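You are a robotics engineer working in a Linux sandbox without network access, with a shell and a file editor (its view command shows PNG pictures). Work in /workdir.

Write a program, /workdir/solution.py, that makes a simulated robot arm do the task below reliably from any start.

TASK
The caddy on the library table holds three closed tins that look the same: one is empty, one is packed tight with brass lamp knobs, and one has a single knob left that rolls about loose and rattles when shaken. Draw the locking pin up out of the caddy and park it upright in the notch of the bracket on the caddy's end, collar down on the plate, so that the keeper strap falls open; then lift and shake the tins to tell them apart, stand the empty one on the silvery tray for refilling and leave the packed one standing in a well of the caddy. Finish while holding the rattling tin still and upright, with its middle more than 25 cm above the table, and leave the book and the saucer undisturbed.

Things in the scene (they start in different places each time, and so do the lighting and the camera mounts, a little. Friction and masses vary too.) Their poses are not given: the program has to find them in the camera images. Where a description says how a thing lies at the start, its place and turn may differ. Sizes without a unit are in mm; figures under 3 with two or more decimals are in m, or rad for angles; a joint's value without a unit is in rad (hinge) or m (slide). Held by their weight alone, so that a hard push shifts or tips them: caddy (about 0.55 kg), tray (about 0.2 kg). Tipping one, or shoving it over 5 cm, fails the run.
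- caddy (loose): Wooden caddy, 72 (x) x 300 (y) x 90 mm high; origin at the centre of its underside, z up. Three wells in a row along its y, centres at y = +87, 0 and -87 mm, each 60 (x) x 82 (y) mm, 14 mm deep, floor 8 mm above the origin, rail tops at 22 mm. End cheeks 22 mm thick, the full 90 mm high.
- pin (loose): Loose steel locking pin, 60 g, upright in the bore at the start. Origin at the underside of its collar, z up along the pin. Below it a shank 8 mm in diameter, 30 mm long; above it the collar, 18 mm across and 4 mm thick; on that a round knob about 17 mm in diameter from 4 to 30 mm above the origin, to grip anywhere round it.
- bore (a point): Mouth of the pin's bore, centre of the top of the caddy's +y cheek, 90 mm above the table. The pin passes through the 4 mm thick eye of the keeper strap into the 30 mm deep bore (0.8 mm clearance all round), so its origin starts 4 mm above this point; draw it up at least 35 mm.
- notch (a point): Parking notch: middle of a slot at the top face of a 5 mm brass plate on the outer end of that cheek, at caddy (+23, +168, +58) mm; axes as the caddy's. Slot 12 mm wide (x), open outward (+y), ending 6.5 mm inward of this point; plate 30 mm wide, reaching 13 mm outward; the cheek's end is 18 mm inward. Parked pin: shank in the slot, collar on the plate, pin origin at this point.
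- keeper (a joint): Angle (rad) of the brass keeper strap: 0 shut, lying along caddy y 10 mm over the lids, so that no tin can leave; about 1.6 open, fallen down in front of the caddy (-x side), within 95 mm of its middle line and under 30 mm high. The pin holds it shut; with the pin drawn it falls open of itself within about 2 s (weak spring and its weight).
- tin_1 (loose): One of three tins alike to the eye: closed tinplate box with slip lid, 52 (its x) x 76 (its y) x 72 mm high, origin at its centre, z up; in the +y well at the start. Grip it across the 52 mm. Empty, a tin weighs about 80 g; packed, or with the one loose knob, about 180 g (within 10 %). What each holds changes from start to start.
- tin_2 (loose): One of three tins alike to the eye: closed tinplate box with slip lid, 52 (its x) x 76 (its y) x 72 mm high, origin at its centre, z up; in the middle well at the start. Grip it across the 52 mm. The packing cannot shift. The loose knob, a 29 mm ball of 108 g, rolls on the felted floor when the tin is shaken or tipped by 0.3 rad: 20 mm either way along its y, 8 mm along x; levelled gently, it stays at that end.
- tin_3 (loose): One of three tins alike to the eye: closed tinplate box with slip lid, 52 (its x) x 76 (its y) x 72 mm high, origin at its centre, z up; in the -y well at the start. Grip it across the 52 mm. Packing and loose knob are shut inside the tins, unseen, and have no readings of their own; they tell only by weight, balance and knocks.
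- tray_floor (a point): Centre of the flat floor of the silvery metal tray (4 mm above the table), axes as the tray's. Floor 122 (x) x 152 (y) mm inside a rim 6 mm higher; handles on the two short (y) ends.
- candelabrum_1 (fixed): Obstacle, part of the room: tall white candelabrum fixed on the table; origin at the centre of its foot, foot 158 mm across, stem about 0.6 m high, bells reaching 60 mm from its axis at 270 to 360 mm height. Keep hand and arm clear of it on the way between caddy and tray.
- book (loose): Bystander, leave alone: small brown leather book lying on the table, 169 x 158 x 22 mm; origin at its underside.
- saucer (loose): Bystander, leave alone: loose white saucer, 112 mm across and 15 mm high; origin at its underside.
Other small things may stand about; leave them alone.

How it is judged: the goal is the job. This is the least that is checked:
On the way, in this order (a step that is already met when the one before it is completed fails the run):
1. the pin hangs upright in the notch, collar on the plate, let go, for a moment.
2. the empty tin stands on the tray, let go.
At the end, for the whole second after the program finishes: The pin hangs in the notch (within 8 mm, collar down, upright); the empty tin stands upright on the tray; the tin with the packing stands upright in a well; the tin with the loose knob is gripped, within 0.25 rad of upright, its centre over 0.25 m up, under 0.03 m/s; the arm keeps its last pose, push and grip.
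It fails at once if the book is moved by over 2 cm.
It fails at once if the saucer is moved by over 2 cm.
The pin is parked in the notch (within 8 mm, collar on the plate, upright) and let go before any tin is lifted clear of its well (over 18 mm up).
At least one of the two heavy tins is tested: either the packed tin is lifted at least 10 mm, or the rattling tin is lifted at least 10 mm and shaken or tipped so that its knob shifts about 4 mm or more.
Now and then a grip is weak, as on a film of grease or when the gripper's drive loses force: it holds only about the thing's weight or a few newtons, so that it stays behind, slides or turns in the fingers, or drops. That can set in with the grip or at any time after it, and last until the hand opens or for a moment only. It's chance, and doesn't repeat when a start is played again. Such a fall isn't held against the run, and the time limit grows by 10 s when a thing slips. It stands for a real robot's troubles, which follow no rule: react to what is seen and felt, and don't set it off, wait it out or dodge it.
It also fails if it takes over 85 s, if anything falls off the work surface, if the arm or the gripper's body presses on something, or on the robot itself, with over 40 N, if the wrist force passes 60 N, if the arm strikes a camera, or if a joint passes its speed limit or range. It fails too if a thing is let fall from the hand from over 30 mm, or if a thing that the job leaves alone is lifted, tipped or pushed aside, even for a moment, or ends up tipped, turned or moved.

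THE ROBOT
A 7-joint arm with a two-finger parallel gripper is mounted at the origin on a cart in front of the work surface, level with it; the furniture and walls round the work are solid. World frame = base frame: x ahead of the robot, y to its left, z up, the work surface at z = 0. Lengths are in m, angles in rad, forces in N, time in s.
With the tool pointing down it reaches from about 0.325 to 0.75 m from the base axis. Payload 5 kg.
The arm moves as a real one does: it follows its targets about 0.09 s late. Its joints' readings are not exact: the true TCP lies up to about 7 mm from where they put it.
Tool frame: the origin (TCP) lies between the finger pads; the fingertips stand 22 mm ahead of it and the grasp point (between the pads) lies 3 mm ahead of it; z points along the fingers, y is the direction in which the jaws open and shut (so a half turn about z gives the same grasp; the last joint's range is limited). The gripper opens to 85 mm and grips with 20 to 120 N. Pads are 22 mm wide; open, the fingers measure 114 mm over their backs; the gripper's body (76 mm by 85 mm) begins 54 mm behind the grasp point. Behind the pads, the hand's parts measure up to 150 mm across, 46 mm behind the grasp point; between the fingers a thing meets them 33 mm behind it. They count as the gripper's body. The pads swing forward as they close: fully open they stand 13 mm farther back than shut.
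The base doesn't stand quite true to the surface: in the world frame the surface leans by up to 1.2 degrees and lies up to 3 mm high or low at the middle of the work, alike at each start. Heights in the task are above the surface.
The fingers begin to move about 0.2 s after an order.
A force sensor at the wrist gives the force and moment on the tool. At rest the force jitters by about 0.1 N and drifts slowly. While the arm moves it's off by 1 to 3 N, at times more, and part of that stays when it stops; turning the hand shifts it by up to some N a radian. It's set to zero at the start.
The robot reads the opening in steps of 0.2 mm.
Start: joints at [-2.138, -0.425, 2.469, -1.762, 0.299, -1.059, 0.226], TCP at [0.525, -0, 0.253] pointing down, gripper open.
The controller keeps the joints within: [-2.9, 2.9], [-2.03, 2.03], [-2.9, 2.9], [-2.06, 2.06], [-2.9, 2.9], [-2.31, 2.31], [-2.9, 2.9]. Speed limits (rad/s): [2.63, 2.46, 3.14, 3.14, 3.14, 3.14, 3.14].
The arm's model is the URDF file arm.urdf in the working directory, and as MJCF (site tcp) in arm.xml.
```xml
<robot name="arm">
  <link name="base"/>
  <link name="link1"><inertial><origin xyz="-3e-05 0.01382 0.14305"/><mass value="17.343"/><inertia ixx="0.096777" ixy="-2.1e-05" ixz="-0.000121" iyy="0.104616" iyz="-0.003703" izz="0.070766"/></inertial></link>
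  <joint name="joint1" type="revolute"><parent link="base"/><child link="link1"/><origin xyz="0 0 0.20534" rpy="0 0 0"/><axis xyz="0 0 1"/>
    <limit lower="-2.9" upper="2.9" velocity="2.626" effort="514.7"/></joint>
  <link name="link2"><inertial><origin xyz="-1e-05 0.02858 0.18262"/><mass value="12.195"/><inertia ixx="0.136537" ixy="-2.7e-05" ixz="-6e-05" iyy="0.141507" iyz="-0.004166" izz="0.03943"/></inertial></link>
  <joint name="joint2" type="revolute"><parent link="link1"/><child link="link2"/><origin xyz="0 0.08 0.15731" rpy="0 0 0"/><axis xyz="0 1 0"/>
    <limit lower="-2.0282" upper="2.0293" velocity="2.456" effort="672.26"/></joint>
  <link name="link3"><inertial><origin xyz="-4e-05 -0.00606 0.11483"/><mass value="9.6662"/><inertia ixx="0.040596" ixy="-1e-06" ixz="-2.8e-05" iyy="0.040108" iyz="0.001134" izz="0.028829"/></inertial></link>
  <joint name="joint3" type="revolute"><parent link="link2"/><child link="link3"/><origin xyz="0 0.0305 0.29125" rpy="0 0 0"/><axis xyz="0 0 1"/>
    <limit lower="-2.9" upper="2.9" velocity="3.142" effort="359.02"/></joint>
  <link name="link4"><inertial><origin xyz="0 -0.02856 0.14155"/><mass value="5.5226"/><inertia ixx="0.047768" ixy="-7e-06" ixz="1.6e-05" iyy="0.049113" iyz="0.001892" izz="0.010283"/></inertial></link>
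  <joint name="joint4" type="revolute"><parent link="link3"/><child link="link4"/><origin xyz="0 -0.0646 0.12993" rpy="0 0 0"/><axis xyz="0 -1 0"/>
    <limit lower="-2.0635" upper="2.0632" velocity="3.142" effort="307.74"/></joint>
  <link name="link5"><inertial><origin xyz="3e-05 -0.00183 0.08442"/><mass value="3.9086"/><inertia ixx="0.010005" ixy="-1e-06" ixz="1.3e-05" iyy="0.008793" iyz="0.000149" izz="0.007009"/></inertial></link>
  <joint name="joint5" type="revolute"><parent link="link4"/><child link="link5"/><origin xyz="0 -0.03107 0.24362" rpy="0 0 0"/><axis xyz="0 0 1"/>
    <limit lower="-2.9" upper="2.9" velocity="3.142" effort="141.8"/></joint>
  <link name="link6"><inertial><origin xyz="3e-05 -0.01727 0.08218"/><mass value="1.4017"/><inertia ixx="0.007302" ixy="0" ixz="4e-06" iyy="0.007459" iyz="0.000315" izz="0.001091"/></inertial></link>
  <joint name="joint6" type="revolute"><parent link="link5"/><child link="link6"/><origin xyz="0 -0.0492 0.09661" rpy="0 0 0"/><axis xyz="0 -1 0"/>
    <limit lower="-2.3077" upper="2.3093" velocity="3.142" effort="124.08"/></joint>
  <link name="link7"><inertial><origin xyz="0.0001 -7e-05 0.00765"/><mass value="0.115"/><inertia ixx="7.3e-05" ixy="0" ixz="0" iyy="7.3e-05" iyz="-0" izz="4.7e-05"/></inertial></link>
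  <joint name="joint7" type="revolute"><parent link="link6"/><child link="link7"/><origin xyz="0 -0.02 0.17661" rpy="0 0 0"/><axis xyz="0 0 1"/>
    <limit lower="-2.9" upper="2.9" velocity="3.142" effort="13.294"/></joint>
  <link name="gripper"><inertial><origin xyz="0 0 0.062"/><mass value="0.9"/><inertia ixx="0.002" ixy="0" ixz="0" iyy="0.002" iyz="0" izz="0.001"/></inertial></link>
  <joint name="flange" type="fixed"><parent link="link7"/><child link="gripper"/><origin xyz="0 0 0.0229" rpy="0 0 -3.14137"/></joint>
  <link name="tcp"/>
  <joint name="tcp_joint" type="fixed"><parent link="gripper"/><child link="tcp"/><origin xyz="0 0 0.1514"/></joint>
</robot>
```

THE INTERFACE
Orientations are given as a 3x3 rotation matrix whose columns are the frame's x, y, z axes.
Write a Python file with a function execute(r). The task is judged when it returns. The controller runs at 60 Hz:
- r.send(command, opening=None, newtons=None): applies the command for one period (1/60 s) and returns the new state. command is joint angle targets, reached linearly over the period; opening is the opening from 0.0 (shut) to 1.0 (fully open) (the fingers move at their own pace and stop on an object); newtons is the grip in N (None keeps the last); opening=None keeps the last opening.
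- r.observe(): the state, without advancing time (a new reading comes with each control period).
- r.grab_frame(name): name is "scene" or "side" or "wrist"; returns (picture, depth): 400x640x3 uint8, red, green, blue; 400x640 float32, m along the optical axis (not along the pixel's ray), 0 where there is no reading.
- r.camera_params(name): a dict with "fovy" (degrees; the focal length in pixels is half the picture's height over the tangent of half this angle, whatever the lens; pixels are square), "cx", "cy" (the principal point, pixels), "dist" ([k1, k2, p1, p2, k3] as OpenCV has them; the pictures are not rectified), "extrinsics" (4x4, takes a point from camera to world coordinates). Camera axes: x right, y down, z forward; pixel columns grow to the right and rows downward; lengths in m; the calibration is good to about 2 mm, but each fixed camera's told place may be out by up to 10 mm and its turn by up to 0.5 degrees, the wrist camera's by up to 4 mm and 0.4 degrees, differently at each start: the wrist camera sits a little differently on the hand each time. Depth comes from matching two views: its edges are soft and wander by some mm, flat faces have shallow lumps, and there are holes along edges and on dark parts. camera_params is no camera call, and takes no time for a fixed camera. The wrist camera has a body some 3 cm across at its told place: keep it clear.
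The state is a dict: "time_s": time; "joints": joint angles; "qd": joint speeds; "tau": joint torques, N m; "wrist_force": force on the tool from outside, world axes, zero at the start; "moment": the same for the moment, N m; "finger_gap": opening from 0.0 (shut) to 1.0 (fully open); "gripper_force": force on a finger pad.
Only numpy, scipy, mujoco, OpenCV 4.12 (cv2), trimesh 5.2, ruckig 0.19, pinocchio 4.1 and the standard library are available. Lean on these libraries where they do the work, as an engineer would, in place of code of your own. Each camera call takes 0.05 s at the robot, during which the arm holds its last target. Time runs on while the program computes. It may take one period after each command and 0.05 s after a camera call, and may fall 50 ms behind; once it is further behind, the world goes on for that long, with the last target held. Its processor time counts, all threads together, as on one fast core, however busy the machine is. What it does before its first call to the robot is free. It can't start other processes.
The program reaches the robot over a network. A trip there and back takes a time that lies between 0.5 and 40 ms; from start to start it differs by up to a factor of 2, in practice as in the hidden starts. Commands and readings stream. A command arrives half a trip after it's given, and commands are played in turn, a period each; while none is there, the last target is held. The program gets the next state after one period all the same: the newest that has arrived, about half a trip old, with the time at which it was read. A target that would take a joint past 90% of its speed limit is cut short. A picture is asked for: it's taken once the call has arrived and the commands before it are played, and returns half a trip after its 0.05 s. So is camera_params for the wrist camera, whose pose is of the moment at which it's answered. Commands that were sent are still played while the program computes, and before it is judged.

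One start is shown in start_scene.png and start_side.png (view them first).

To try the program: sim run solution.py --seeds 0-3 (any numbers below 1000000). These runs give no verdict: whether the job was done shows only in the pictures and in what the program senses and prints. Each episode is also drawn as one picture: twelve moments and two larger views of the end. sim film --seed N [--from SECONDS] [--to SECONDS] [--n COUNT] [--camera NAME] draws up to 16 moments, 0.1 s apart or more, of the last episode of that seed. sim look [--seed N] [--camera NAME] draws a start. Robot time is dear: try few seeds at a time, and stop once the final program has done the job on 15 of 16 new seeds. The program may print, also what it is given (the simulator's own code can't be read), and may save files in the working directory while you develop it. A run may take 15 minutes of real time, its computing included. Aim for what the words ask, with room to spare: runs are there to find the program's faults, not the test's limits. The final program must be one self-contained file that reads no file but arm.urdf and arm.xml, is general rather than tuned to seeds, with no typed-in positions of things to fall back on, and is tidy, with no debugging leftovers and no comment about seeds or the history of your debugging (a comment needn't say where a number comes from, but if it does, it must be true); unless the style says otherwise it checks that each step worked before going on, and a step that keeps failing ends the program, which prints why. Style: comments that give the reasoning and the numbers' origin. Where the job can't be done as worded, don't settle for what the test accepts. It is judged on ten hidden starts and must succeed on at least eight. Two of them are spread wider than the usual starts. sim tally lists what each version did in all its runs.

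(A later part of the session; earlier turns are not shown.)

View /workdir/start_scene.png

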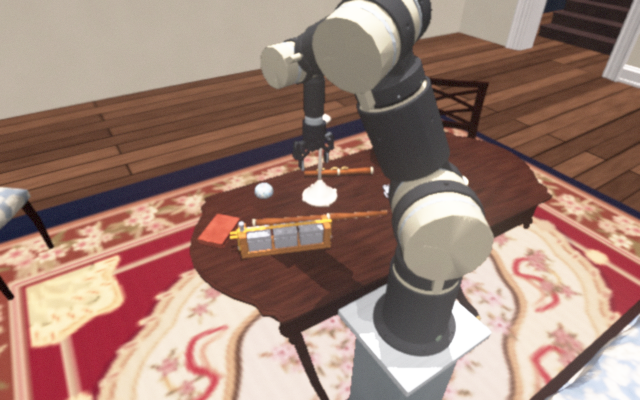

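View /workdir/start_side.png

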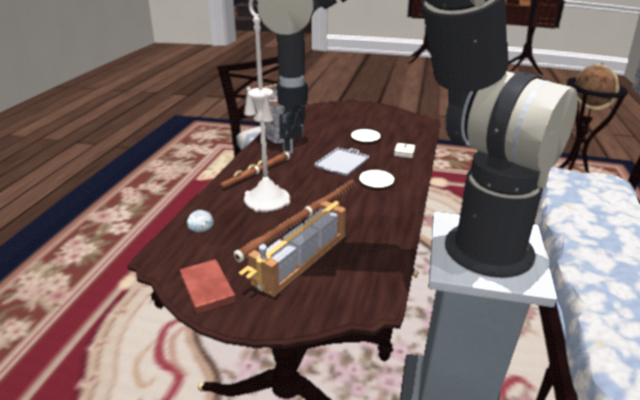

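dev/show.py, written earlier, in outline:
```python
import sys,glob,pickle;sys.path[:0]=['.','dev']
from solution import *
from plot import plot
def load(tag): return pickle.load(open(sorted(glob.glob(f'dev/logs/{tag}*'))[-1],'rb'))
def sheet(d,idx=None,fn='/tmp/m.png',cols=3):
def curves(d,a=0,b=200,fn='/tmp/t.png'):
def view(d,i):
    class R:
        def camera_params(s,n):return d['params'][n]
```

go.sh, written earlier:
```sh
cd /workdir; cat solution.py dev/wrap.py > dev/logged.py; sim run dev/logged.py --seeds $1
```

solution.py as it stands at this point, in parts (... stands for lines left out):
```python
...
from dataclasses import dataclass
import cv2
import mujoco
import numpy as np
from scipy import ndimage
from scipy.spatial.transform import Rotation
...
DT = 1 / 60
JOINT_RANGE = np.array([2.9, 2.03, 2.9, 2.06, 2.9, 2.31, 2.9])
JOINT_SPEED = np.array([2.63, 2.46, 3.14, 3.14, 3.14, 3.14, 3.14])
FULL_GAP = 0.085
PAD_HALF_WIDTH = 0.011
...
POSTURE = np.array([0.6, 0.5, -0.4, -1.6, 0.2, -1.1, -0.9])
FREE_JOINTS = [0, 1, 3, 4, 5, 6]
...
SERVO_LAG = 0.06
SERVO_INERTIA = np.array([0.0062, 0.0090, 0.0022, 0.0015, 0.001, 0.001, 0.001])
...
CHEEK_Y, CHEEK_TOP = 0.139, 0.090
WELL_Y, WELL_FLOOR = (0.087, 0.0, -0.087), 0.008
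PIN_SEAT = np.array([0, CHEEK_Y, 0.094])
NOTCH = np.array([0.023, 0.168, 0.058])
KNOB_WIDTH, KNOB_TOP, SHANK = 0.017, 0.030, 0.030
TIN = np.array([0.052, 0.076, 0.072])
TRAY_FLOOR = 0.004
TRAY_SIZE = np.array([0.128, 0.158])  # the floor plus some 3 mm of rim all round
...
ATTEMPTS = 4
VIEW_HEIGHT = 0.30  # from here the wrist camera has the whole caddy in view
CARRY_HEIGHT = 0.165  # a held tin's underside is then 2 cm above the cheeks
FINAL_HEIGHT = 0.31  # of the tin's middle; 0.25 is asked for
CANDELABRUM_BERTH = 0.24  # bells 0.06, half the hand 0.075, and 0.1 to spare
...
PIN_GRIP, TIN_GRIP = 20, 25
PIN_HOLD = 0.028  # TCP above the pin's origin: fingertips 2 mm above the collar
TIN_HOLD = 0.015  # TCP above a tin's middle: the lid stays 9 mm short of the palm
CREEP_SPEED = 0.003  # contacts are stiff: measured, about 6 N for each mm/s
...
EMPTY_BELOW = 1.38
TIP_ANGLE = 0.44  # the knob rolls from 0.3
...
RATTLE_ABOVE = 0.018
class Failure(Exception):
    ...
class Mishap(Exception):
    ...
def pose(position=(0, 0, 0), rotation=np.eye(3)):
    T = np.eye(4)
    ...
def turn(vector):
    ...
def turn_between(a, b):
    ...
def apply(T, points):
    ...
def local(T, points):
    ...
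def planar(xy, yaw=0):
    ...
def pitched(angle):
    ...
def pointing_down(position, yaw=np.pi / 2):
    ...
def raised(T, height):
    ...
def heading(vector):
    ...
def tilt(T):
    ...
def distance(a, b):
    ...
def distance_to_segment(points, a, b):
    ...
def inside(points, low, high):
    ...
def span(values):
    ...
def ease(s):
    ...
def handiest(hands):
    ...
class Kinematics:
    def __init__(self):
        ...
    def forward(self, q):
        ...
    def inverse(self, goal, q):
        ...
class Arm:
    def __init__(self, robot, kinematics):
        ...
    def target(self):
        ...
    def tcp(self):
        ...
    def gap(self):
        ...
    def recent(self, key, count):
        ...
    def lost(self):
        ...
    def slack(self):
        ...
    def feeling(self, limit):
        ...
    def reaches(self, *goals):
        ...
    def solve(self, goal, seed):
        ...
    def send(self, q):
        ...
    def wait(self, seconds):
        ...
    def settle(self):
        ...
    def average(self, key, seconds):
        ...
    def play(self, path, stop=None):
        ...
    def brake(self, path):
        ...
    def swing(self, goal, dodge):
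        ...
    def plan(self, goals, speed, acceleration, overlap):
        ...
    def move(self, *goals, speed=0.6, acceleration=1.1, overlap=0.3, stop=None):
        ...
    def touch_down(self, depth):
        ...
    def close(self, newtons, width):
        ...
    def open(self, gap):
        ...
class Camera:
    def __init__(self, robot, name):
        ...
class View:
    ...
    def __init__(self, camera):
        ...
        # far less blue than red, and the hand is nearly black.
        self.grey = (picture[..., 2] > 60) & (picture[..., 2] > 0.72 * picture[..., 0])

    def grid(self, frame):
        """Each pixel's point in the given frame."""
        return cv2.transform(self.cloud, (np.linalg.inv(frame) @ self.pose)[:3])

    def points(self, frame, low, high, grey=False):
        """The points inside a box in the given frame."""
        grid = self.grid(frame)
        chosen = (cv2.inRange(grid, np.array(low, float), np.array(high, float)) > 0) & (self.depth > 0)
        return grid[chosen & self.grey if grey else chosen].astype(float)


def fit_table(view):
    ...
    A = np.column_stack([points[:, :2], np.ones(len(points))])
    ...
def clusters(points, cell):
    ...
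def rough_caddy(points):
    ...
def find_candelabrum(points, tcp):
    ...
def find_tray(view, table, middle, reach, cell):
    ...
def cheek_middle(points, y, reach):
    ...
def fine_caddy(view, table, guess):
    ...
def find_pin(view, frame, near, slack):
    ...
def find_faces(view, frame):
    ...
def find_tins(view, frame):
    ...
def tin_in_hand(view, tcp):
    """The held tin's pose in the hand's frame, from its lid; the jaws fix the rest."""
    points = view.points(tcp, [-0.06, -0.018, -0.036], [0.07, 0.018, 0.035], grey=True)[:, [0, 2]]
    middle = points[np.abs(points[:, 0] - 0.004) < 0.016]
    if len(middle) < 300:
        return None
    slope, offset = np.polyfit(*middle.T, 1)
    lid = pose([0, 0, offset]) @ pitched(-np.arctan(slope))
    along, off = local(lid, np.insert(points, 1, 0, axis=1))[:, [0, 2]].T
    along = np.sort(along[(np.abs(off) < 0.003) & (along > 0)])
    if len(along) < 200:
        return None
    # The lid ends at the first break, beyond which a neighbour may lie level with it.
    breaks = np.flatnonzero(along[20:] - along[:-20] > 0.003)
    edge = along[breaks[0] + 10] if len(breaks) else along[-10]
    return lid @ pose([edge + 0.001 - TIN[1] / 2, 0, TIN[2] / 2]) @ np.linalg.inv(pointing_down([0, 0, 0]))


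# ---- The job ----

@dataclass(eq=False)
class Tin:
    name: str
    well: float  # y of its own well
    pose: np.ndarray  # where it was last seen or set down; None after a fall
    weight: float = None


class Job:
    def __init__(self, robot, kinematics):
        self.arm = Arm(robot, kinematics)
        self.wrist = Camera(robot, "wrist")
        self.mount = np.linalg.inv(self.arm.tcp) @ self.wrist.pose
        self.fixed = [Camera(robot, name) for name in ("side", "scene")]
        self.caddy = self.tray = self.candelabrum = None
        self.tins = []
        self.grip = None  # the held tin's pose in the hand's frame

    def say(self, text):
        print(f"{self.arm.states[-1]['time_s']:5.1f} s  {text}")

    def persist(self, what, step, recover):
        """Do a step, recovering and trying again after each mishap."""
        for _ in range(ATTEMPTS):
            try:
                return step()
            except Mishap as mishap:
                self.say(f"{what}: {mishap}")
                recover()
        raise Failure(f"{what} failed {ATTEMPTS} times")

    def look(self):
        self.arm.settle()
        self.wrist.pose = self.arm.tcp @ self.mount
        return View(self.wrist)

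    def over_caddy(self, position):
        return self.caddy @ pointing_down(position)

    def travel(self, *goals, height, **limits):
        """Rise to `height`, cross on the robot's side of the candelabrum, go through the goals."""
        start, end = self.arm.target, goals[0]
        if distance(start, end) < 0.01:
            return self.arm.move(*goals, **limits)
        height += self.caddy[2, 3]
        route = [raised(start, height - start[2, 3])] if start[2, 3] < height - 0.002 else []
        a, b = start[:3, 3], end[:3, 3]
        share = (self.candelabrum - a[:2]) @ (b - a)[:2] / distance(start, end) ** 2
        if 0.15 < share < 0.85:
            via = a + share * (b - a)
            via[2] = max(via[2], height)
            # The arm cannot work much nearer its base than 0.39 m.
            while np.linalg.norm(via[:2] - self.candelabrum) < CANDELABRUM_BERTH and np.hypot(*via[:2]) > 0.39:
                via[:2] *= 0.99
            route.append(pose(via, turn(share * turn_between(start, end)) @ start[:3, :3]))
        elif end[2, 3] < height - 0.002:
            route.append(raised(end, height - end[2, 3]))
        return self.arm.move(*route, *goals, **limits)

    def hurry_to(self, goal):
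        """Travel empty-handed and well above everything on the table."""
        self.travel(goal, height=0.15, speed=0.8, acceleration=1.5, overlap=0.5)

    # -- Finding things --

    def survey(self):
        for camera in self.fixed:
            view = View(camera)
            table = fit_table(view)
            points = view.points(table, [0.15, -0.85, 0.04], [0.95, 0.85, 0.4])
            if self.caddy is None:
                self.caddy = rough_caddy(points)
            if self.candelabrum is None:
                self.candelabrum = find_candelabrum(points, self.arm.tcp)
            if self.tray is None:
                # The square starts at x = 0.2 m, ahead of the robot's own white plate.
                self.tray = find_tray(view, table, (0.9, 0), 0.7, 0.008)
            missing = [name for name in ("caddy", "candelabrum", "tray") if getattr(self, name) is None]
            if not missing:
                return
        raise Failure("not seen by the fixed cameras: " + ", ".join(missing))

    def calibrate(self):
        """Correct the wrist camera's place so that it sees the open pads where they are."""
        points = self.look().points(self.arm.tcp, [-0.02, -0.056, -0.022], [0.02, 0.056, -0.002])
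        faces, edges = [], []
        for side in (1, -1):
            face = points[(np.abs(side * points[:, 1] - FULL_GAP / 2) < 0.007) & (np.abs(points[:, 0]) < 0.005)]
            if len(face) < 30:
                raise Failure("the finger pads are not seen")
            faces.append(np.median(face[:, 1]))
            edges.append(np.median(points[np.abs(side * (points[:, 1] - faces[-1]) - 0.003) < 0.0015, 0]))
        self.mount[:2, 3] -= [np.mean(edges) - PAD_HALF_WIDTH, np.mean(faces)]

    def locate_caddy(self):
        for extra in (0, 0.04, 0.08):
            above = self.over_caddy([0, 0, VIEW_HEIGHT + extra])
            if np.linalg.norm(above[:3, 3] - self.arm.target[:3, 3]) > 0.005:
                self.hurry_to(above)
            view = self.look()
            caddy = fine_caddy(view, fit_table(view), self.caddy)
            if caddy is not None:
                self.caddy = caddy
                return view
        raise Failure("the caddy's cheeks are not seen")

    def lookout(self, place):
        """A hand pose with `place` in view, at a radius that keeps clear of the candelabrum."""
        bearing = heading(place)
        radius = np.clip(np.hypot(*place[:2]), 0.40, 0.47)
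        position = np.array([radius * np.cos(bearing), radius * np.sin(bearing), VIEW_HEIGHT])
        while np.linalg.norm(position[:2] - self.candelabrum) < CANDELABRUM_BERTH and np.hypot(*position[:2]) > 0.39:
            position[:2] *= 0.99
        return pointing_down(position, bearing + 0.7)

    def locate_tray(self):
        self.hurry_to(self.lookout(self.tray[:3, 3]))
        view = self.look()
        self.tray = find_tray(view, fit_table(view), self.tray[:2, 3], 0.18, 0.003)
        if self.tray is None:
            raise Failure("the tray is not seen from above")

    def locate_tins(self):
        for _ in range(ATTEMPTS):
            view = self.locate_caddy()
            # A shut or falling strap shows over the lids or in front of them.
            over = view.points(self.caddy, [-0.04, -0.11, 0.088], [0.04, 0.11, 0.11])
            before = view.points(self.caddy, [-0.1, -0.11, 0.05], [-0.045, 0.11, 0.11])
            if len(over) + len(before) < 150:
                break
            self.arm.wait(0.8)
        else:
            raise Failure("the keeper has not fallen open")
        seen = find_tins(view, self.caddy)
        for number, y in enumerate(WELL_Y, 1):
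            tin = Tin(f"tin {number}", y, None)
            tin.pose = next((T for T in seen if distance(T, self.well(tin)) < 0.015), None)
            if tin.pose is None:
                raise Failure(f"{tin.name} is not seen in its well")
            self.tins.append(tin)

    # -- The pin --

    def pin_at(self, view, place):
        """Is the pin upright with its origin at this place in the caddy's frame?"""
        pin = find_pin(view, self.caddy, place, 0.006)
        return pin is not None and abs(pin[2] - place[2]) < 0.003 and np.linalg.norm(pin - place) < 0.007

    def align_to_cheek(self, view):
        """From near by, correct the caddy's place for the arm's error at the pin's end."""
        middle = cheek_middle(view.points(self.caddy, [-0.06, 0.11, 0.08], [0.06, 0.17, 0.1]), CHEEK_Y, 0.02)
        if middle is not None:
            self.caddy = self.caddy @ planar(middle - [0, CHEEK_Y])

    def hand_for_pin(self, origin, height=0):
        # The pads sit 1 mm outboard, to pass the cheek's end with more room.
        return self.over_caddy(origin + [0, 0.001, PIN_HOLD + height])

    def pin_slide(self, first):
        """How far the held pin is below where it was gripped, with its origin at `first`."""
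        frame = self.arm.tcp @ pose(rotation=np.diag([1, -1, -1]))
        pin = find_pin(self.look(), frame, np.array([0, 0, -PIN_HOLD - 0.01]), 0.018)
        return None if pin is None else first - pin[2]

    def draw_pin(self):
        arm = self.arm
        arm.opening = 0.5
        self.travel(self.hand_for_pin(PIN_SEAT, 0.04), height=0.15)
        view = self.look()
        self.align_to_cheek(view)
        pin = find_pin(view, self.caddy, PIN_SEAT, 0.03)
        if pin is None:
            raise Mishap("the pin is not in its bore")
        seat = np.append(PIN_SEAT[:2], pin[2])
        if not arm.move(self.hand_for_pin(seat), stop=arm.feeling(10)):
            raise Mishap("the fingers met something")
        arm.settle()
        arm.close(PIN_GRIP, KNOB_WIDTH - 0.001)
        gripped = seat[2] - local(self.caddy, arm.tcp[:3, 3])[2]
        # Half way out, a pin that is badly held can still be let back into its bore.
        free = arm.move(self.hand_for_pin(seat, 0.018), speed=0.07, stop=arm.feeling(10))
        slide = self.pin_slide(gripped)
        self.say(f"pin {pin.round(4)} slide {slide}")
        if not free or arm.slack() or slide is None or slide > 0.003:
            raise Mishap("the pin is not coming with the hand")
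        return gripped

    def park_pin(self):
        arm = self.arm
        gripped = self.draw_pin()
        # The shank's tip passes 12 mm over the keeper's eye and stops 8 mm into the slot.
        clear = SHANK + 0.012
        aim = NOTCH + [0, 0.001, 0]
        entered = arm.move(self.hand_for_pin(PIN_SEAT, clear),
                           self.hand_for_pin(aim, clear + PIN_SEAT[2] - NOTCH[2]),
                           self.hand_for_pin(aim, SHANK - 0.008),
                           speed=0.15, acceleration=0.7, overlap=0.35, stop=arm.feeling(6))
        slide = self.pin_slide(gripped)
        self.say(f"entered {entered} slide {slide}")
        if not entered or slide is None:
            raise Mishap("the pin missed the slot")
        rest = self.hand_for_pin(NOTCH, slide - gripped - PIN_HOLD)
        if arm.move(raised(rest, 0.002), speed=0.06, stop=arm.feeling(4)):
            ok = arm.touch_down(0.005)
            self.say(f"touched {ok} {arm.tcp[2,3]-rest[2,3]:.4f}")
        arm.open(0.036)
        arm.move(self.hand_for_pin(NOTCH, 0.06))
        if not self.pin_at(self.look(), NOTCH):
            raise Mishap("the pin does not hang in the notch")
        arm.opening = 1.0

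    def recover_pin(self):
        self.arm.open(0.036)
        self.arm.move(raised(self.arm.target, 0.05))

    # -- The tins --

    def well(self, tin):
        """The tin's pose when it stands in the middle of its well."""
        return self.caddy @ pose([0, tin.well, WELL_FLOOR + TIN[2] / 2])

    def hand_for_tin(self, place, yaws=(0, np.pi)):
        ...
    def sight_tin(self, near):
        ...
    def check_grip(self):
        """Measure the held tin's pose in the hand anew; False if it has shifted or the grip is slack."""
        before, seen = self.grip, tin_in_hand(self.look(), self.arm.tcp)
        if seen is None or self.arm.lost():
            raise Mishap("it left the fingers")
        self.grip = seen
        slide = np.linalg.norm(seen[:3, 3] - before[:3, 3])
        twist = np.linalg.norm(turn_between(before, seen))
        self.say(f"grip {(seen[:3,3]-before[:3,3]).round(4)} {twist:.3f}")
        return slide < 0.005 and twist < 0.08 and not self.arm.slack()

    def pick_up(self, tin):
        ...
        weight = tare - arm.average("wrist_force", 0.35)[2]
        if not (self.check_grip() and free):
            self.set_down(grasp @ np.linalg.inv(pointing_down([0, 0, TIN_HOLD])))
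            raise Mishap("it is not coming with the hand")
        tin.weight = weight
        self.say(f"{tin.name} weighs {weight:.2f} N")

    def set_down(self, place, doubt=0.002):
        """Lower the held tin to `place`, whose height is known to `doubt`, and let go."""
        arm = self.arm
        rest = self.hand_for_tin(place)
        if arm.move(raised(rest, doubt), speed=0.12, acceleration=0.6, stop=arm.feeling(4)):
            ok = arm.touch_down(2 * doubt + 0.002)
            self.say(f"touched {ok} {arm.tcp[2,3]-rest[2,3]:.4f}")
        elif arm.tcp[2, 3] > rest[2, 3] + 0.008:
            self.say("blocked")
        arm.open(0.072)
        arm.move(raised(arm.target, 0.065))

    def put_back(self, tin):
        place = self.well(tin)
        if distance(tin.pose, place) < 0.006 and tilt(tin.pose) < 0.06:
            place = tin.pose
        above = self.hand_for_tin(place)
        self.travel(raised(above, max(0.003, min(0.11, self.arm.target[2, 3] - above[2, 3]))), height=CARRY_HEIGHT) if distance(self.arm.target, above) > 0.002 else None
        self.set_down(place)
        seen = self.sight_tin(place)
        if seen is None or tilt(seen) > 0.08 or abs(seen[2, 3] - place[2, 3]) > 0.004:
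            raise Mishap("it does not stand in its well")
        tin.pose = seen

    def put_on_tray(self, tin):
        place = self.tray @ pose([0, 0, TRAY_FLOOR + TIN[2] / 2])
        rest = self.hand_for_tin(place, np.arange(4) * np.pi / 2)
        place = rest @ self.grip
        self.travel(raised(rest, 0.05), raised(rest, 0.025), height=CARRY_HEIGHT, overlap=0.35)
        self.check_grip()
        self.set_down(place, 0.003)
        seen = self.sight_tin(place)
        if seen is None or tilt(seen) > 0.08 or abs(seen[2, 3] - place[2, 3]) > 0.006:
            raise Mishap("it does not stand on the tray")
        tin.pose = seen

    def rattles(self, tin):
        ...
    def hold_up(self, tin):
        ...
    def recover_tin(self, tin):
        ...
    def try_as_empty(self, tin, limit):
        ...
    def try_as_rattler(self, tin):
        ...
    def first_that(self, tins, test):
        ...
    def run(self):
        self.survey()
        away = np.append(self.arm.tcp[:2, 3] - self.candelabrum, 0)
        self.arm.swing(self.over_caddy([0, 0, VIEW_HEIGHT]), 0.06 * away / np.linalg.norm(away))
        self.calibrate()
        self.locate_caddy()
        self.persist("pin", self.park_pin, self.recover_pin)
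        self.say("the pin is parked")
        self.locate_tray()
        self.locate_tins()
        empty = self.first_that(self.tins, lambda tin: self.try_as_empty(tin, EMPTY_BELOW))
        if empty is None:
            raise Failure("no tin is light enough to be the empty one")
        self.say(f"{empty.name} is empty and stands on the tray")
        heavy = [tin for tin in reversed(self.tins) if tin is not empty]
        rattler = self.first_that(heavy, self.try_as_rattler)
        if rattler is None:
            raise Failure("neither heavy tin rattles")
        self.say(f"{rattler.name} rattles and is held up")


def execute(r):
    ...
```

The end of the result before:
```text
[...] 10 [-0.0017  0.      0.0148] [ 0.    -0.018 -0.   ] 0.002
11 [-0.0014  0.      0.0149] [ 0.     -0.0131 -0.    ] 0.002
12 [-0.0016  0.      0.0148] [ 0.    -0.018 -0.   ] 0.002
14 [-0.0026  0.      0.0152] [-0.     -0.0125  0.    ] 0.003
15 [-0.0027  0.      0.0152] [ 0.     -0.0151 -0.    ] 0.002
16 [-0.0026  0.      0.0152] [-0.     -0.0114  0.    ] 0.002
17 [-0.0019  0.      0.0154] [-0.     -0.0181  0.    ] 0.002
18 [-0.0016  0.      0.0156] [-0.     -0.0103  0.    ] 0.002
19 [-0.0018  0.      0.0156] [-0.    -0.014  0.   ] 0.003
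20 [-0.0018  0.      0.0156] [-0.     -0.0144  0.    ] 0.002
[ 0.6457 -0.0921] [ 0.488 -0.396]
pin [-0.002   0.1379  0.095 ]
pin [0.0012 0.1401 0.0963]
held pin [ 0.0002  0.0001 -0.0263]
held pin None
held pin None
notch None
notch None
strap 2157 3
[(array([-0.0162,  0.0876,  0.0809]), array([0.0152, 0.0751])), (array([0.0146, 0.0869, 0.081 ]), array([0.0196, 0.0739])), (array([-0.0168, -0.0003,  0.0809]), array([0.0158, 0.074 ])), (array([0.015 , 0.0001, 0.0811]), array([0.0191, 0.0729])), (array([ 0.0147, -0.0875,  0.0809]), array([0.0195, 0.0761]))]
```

```bash
cd /workdir; python - <<'E'
s=open('solution.py').read()
a=s.index("    def align_to_cheek");b=s.index("    # -- The tins --")
s=s[:a]+'''    def align_to_bracket(self, view):
        """From near by, correct the caddy's place for the arm's error at the pin's end."""
        prongs = view.points(self.caddy, NOTCH + [-0.025, 0, -0.005], NOTCH + [0.025, 0.025, 0.006], grey=False)
        if len(prongs) < 100:
            return
        height = np.median(prongs[:, 2])
        prongs = prongs[np.abs(prongs[:, 2] - height) < 0.002]
        x, width = span(prongs[:, 0])
        # The prongs reach 13 mm past the notch, of which the camera sees 12.
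        seen = [x, np.percentile(prongs[:, 1], 98) - 0.012, height]
        self.say(f"bracket {(seen - NOTCH).round(4)} {width:.4f}")
        if abs(width - 0.029) < 0.004:
            self.caddy = self.caddy @ pose(seen - NOTCH)

    def hand_for_pin(self, origin, height=0):
        # The pads sit 1 mm outboard, to pass the cheek's end with more room.
        return self.over_caddy(origin + [0, 0.001, PIN_HOLD + height])

    def pin_slide(self):
        """How far the held pin hangs below the place at which it is meant to be held."""
        knob = self.look().points(self.arm.tcp, [-0.012, -0.005, -0.012], [0.012, 0.005, 0.03], grey=True)
        if len(knob) < 40 or self.arm.lost():
            raise Mishap("it left the fingers")
        return np.percentile(knob[:, 2], 10) + KNOB_TOP - PIN_HOLD

    def draw_pin(self, seat):
        """Grip the pin and draw it half way: if badly held, it can still drop back."""
        arm = self.arm
        if not arm.move(self.hand_for_pin(seat, 0.04), self.hand_for_pin(seat), stop=arm.feeling(10)):
            raise Mishap("the fingers met something")
        arm.settle()
        arm.close(PIN_GRIP, KNOB_WIDTH - 0.001)
        free = arm.move(self.hand_for_pin(seat, 0.018), speed=0.07, stop=arm.feeling(10))
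        slide = self.pin_slide()
        self.say(f"pin {seat.round(4)} slide {slide:.4f}")
        if not free or arm.slack() or slide > 0.004:
            raise Mishap("it is not coming with the hand")

    def hang_pin(self, *route):
        """Bring the held pin along the route, put its shank in the slot and let go."""
        arm = self.arm
        for _ in range(ATTEMPTS):
            # The slot is open outward, so err that way. Its tip goes 8 mm in.
            entry = self.hand_for_pin(NOTCH + [0, 0.001, 0], SHANK - 0.008)
            entered = arm.move(*route, raised(entry, 0.02), entry,
                               speed=0.15, acceleration=0.7, overlap=0.4, stop=arm.feeling(6))
            if entered:
                break
            arm.move(raised(arm.target, 0.015))
            self.align_to_bracket(self.look())
            route = [self.hand_for_pin(NOTCH, SHANK + 0.045)]
        else:
            raise Failure("the pin does not go into the slot")
        rest = self.hand_for_pin(NOTCH, self.pin_slide())
        if arm.move(raised(rest, 0.002), speed=0.06, stop=arm.feeling(4)):
            ok = arm.touch_down(0.005)
            self.say(f"touched {ok} {arm.tcp[2,3]-rest[2,3]:.4f}")
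        arm.open(0.036)

    def park_pin(self):
        self.arm.opening = 0.036 / FULL_GAP
        self.travel(self.hand_for_pin(PIN_SEAT, 0.04), height=0.15)
        view = self.look()
        if self.pin_at(view, NOTCH):
            return
        self.align_to_bracket(view)
        pin = find_pin(view, self.caddy, PIN_SEAT, 0.03)
        if pin is None:
            raise Failure("the pin is neither in its bore nor in the notch")
        # The strap's spring makes the knob lean; gripped, it stands over the bore.
        self.draw_pin(np.append(PIN_SEAT[:2], pin[2]))
        # The shank's tip passes 12 mm over the keeper's eye.
        clear = PIN_SEAT[2] + SHANK + 0.012
        self.hang_pin(*(self.hand_for_pin(np.append(place[:2], clear)) for place in (PIN_SEAT, NOTCH)))
        self.arm.move(self.hand_for_pin(NOTCH, 0.06))
        if not self.pin_at(self.look(), NOTCH):
            raise Mishap("it does not hang in the notch")

    def recover_pin(self):
        self.arm.open(0.036)
        self.arm.move(raised(self.arm.target, 0.03))

'''+s[b:]
s=s.replace('''low, high, grey=False):
        """The points inside a box in the given frame."""''','''low, high, grey=None):
        """The points inside a box in the given frame: all, the grey ones or the others."""''')
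s=s.replace("grid[chosen & self.grey if grey else chosen]","grid[chosen if grey is None else chosen & (self.grey == grey)]")
s=s.replace('''        self.say("the pin is parked")
''','''        self.say("the pin is parked")
        self.arm.opening = 1.0
''')
s=s.replace('''        self.grip = seen
        slide = np''','''        slide = np''')
s=s.replace('''        return slide < 0.005 and twist''','''        if slide > 0.002 or twist > 0.035:  # more than the measurement's own error
            self.grip = seen
        return slide < 0.005 and twist''')
a=s.index("    def set_down");b=s.index("        seen = self.sight_tin(place)")
s=s[:a]+'''    def set_down(self, place, doubt=0.0015):
        """Lower the held tin to `place`, whose height is known to `doubt`, and let go."""
        arm = self.arm
        for _ in range(ATTEMPTS):
            rest = self.hand_for_tin(place)
            if arm.move(raised(rest, doubt), speed=0.12, acceleration=0.6, stop=arm.feeling(6)):
                ok = arm.touch_down(2 * doubt + 0.003)
                self.say(f"touched {ok} {arm.tcp[2,3]-rest[2,3]:.4f}")
                break
            self.say(f"blocked {arm.tcp[2,3]-rest[2,3]:.4f}")
            if arm.tcp[2, 3] < rest[2, 3] + 0.006:
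                break
            # It met something early: perhaps it has slid in the fingers.
            arm.move(raised(arm.target, 0.01))
            self.check_grip()
            arm.move(raised(self.hand_for_tin(place), arm.target[2, 3] - rest[2, 3]))
        else:
            raise Failure("something is in the way of the tin")
        arm.open(0.072)
        arm.move(raised(arm.target, 0.065))

    def put_back(self, tin):
        # Where it stood is known better than the well, having been seen from near by.
        place = self.well(tin)
        if distance(tin.pose, place) < 0.005 and np.linalg.norm(turn_between(tin.pose, place)) < 0.08:
            place[:3, 3] = tin.pose[:3, 3]
        rest, here = self.hand_for_tin(place), self.arm.target
        if distance(here, rest) > 0.003 or here[2, 3] > rest[2, 3] + 0.1:
            self.travel(raised(rest, 0.09), height=CARRY_HEIGHT)
        self.set_down(place)
'''+s[b:]
open('solution.py','w').write(s)
E
bash dev/go.sh 0-3
```

```text
seed 0: stopped at 30.36 s: the force at the wrist passed 60 N (30.36 s, 0.05 s of it while the program computed)
  peaks (forces smoothed over 0.04 s; joint_speed as a share of its limit): {'wrist_N': 60.96, 'joint_speed': 0.69}
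  printed:
      5.6 s  pin [0.     0.139  0.0954] slide 0.0007
      5.6 s  pin: it is not coming with the hand
      8.6 s  pin [0.     0.139  0.0953] slide 0.0004
     11.2 s  touched True 0.0018
     12.3 s  the pin is parked
     17.6 s  tin 1 seen [0.0027 0.0016 0.0019] was [-0.0001 -0.0004  0.001 ] [-0.    -0.011  3.141]
     19.7 s  grip [-0.0003 -0.0001 -0.0008] 0.015
     22.0 s  touched False -0.0044
     22.9 s  tin 1: it is not coming with the hand
     23.5 s  tin 1 seen [0.0017 0.0023 0.002 ] was [0.0018 0.002  0.002 ] [ 1.000e-03 -1.200e-02  3.123e+00]
     25.6 s  grip [-0.0009  0.0001 -0.0008] 0.012
     25.7 s  blocked 0.0004
     26.6 s  tin 1: it is not coming with the hand
     27.0 s  tin 1 seen [0.0008 0.0021 0.0019] was [0.0009 0.0024 0.002 ] [ 2.000e-03 -1.600e-02  3.137e+00]
     29.9 s  grip [0.0005 0.0002 0.0015] 0.016
     29.9 s  tin 1 weighs 1.98 N
     30.3 s  blocked 0.0041
seed 1: ran (45.56 s, 0.2 s of it while the program computed)
  peaks (forces smoothed over 0.04 s; joint_speed as a share of its limit): {'wrist_N': 20.52, 'joint_speed': 0.7}
  printed:
      4.1 s  bracket [0.0031 0.0002 0.0014] 0.0273
      6.0 s  pin [0.     0.139  0.0949] slide 0.0003
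      8.7 s  touched True 0.0014
      9.7 s  the pin is parked
     15.7 s  tin 1 seen [0.002  0.002  0.0028] was [-0.0004  0.0013  0.0012] [-0.008 -0.005  0.006]
     18.1 s  grip [-0.0001 -0.0001 -0.0011] 0.009
     18.1 s  tin 1 weighs 0.95 N
     21.3 s  grip [-0.     -0.0001 -0.001 ] 0.007
     21.8 s  blocked 0.0032
     22.8 s  tin 1 is empty and stands on the tray
     25.9 s  tin 3 seen [-0.0015  0.0016  0.0016] was [-0.     -0.0002  0.0012] [ 0.003 -0.002  0.003]
     28.3 s  grip [ 0.0003  0.0001 -0.0012] 0.020
     28.4 s  blocked 0.0004
     29.3 s  tin 3: it is not coming with the hand
     29.9 s  tin 3 seen [-0.0021  0.0016  0.0016] was [-0.0019  0.0016  0.0016] [ 0.003 -0.002  0.002]
     32.3 s  grip [ 0.0004  0.0001 -0.0012] 0.018
     32.4 s  blocked 0.0001
     33.3 s  tin 3: it is not coming with the hand
     33.9 s  tin 3 seen [-0.0024  0.002   0.0016] was [-0.0024  0.0019  0.0016] [ 0.003 -0.001  0.009]
     36.3 s  grip [ 0.0003  0.0001 -0.0012] 0.020
     36.4 s  blocked 0.0004
     37.3 s  tin 3: it is not coming with the hand
     38.2 s  tin 3 seen [-0.0026  0.0026  0.0015] was [-0.0026  0.0023  0.0016] [ 0.006 -0.004  0.009]
     40.5 s  grip [ 0.0007  0.0001 -0.0012] 0.022
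     42.8 s  touched False -0.0044
     43.8 s  tin 3: it is not coming with the hand
     44.1 s  stopped: tin 3 failed 4 times
    log 009_18948
seed 2: ran (48.58 s, 0.14 s of it while the program computed)
  peaks (forces smoothed over 0.04 s; joint_speed as a share of its limit): {'wrist_N': 22.81, 'joint_speed': 0.7}
  printed:
      4.0 s  bracket [ 0.0013 -0.0002  0.0009] 0.0272
      5.9 s  pin [0.     0.139  0.0947] slide 0.0003
      8.6 s  touched True 0.0011
      9.7 s  the pin is parked
     15.2 s  tin 1 seen [0.0008 0.0013 0.0024] was [-0.0002  0.0004  0.0012] [-0.028 -0.004  3.138]
     17.3 s  grip [-0.0005  0.0001 -0.001 ] 0.013
     18.1 s  touched True 0.0000
     19.0 s  tin 1: it is not coming with the hand
     19.4 s  tin 1 seen [0.0007 0.0012 0.0024] was [0.0007 0.0011 0.0023] [-0.008 -0.002  0.014]
     22.3 s  grip [-0.0004  0.0001 -0.001 ] 0.013
     22.3 s  tin 1 weighs 0.92 N
     25.4 s  grip [-0.0003  0.0001 -0.001 ] 0.012
     26.5 s  touched True 0.0020
     27.5 s  tin 1 is empty and stands on the tray
     30.2 s  tin 3 seen [-0.0018  0.0009  0.0015] was [ 0.0006 -0.0006  0.001 ] [ 0.001 -0.001  0.002]
     32.8 s  grip [ 0.0002  0.0002 -0.0012] 0.019
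     32.9 s  blocked 0.0001
     33.8 s  tin 3: it is not coming with the hand
     34.4 s  tin 3 seen [-0.0016  0.0012  0.0015] was [-0.0015  0.0011  0.0015] [-0.034 -0.019  3.141]
     37.0 s  grip [ 0.0002  0.0001 -0.0012] 0.020
     37.8 s  touched True 0.0000
     38.7 s  tin 3: it is not coming with the hand
     39.2 s  tin 3 seen [-0.0017  0.0007  0.0015] was [-0.0018  0.0011  0.0015] [ 0.001 -0.003  0.006]
     41.8 s  grip [ 0.0004  0.0001 -0.0011] 0.019
     41.9 s  blocked 0.0001
     42.8 s  tin 3: it is not coming with the hand
     43.5 s  tin 3 seen [-0.0015  0.0013  0.0015] was [-0.0015  0.0011  0.0015] [-0.    -0.004  0.014]
     45.8 s  grip [ 0.0003  0.0001 -0.0011] 0.015
     45.9 s  blocked 0.0002
     46.8 s  tin 3: it is not coming with the hand
     47.1 s  stopped: tin 3 failed 4 times
    log 010_19570
seed 3: ran (32.09 s, 0.17 s of it while the program computed)
  peaks (forces smoothed over 0.04 s; joint_speed as a share of its limit): {'wrist_N': 20.36, 'joint_speed': 0.7}
  printed:
      4.0 s  bracket [ 0.0023 -0.0001  0.0012] 0.0269
      5.9 s  pin [0.     0.139  0.0948] slide 0.0001
      8.6 s  touched True 0.0013
      9.6 s  the pin is parked
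     15.2 s  tin 1 seen [0.002  0.0015 0.0026] was [-0.0002  0.0003  0.0012] [-0.009 -0.001  0.012]
     17.6 s  grip [ 0.0002  0.0001 -0.001 ] 0.008
     17.6 s  blocked 0.0001
     18.6 s  tin 1: it is not coming with the hand
     19.2 s  tin 1 seen [0.0015 0.0019 0.0026] was [0.0015 0.0018 0.0026] [-0.008 -0.004  3.136]
     21.6 s  grip [-0.0003  0.0001 -0.001 ] 0.009
     22.5 s  touched True 0.0000
     23.4 s  tin 1: it is not coming with the hand
     23.7 s  tin 1 seen [0.0008 0.0017 0.0027] was [0.0009 0.0018 0.0027] [-0.006 -0.005  3.139]
     25.8 s  grip [-0.0002  0.0001 -0.001 ] 0.011
     25.9 s  blocked 0.0004
     26.8 s  tin 1: it is not coming with the hand
     27.4 s  tin 1 seen [0.     0.0021 0.0027] was [0.0001 0.0021 0.0027] [-0.006 -0.005  3.135]
     29.5 s  grip [-0.0007  0.     -0.001 ] 0.012
     29.6 s  blocked 0.0004
     30.5 s  tin 1: it is not coming with the hand
     30.6 s  stopped: tin 1 failed 4 times
    log 008_17137
seed 0 drawn, picture: /workdir/pics/film_16_0.png
seed 1 drawn, picture: /workdir/pics/film_16_1.png
seed 2 drawn, picture: /workdir/pics/film_16_2.png
seed 3 drawn, picture: /workdir/pics/film_16_3.png
4 run
```

```bash
cd /workdir; ls dev/logs; sim film --seed 0 --from 28 --to 30.4 --n 8 --camera wrist; python dev/show.py 010 19 28; python - <<'E'
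import sys;sys.path[:0]=['.','dev']
from show import *
K=Kinematics()
for tag in ('008','009','010'):
    L=load(tag)['log'];F=np.array([l[1]['wrist_force'] for l in L]);n=np.linalg.norm(F,axis=1)
    l,c=ndimage.label(n>6);print([(round(L[np.where(l==i)[0][0]][1]['time_s'],1),F[l==i][n[l==i].argmax()].round().tolist()) for i in range(1,c+1)])
L=load('009')['log']
for l in L:
  if 21.3<l[1]['time_s']<22:print(round(l[1]['time_s'],3),(K.forward(l[0])[2,3]*1e3).round(2),(K.forward(l[1]['joints'])[2,3]*1e3).round(2),l[1]['wrist_force'].round(1),l[1]['gripper_force'])
E
```

View /tmp/t.png

```text
000_19570.pkl
001_18948.pkl
002_17137.pkl
003_17197.pkl
004_17197.pkl
005_19570.pkl
006_17137.pkl
007_18948.pkl
008_17137.pkl
009_18948.pkl
010_19570.pkl
picture: /workdir/pics/part_0_0.png
[(5.3, [-0.0, 1.0, 10.0]), (8.6, [-1.0, 2.0, 12.0]), (16.9, [-3.0, 0.0, 27.0]), (17.4, [-2.0, 2.0, 10.0]), (21.0, [-3.0, -0.0, 22.0]), (22.5, [-6.0, 0.0, 25.0]), (25.1, [-2.0, 1.0, 24.0]), (28.8, [-4.0, -0.0, 27.0]), (29.3, [-1.0, 1.0, 6.0])]
[(5.4, [0.0, 1.0, 10.0]), (8.7, [-1.0, 2.0, 12.0]), (17.1, [-1.0, 3.0, 20.0]), (21.8, [-1.0, 1.0, 11.0]), (27.6, [-2.0, 5.0, 22.0]), (28.1, [-1.0, 3.0, 7.0]), (31.6, [-4.0, 3.0, 27.0]), (32.1, [-1.0, 3.0, 10.0]), (35.6, [-5.0, -0.0, 25.0]), (36.1, [-1.0, 2.0, 7.0]), (39.9, [-5.0, -0.0, 24.0])]
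[(5.4, [-0.0, 1.0, 10.0]), (16.6, [-1.0, 2.0, 25.0]), (18.1, [-2.0, 0.0, 23.0]), (21.2, [-3.0, -3.0, 20.0]), (26.5, [2.0, 2.0, 14.0]), (31.9, [-2.0, 1.0, 28.0]), (32.4, [0.0, 3.0, 12.0]), (36.1, [-5.0, 4.0, 24.0]), (37.8, [-4.0, 4.0, 24.0]), (40.9, [-5.0, 1.0, 27.0]), (41.4, [-1.0, 1.0, 8.0]), (45.1, [-6.0, -1.0, 30.0]), (45.6, [-2.0, 1.0, 14.0])]
21.317 71.62 74.01 [-0.3 -0.1 -0.4] 27.96840436756611
21.333 71.62 73.96 [-0.   0.2 -0.5] 27.968609556555748
21.408 69.89 73.52 [-0.  -0.1 -0.7] 27.968152686953545
21.425 68.3 73.39 [-0.   0.1 -0.4] 27.967709228396416
21.442 66.81 73.24 [-0.2 -0.  -0.3] 27.965162247419357
21.458 65.39 72.98 [-0.3  0.2  0.1] 27.963963076472282
21.475 64.03 72.57 [0.  0.3 0. ] 27.962946072220802
21.492 62.73 72.0 [-0.3 -0.  -0.2] 27.961722761392593
21.508 61.49 71.26 [-0.3 -0.  -0.4] 27.961808145046234
21.525 60.3 70.32 [-0.4  0.   0. ] 27.962049767374992
21.542 59.19 69.21 [-0.3  0.1 -0.1] 27.962724566459656
21.558 58.15 67.94 [-0.2 -0.4  0. ] 27.9629697650671
21.575 57.2 66.52 [-0.5 -0.4 -0. ] 27.963379472494125
21.592 56.36 64.98 [-0.1 -0.2 -0.2] 27.964444532990456
21.608 55.63 63.32 [-0.6 -0.5 -0. ] 27.96575501561165
21.625 55.02 61.63 [-0.2 -0.6 -1. ] 27.966493740677834
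21.642 54.53 59.89 [ 0.5  0.1 -0.5] 27.968210354447365
21.658 54.17 58.2 [ 0.1  0.3 -0.5] 27.96923764050007
21.675 53.92 56.59 [ 0.1  0.2 -0.9] 27.969937473535538
21.692 53.77 55.1 [ 0.   0.4 -0.6] 27.971537187695503
21.708 53.7 53.73 [-0.3  0.  -0.7] 27.972248420119286
21.725 53.68 52.54 [-0.2 -0.7 -0.5] 27.97290489077568
21.742 53.68 51.58 [-0.4 -0.3 -1.2] 27.973741069436073
21.758 53.64 50.81 [-0.1  0.1 -1.2] 27.97394871711731
21.775 53.51 50.22 [ 0.2 -0.1 -1.5] 27.97328308224678
21.792 53.23 49.9 [1.1 1.5 6.4] 28.963176906108856
21.808 52.71 49.84 [-1.2  1.2 11.5] 29.36710998415947
21.825 49.84 49.87 [-1.5  0.8  8.9] 29.22610178589821
21.842 49.84 49.96 [-1.1  0.2  3.5] 28.493131399154663
21.858 49.84 50.08 [-0.   0.1  0.3] 28.057674765586853
21.875 49.84 50.13 [ 0.1 -0.1 -0.4] 28.04028958082199
21.892 49.84 50.13 [-0.1 -0.1 -0.7] 28.038082346320152
21.908 49.84 50.13 [-0.2 -0.1 -0.8] 28.03760714828968
21.925 49.84 50.13 [-0.1 -0.1 -0.8] 28.036561533808708
21.942 49.84 50.11 [-0.1 -0.2 -0.6] 28.034407049417496
21.958 49.84 50.1 [-0.  -0.  -0.5] 28.03131602704525
21.975 49.84 50.1 [-0.1  0.1 -0.5] 28.03323559463024
21.992 49.84 50.09 [-0.  -0.  -0.3] 28.033023476600647
```

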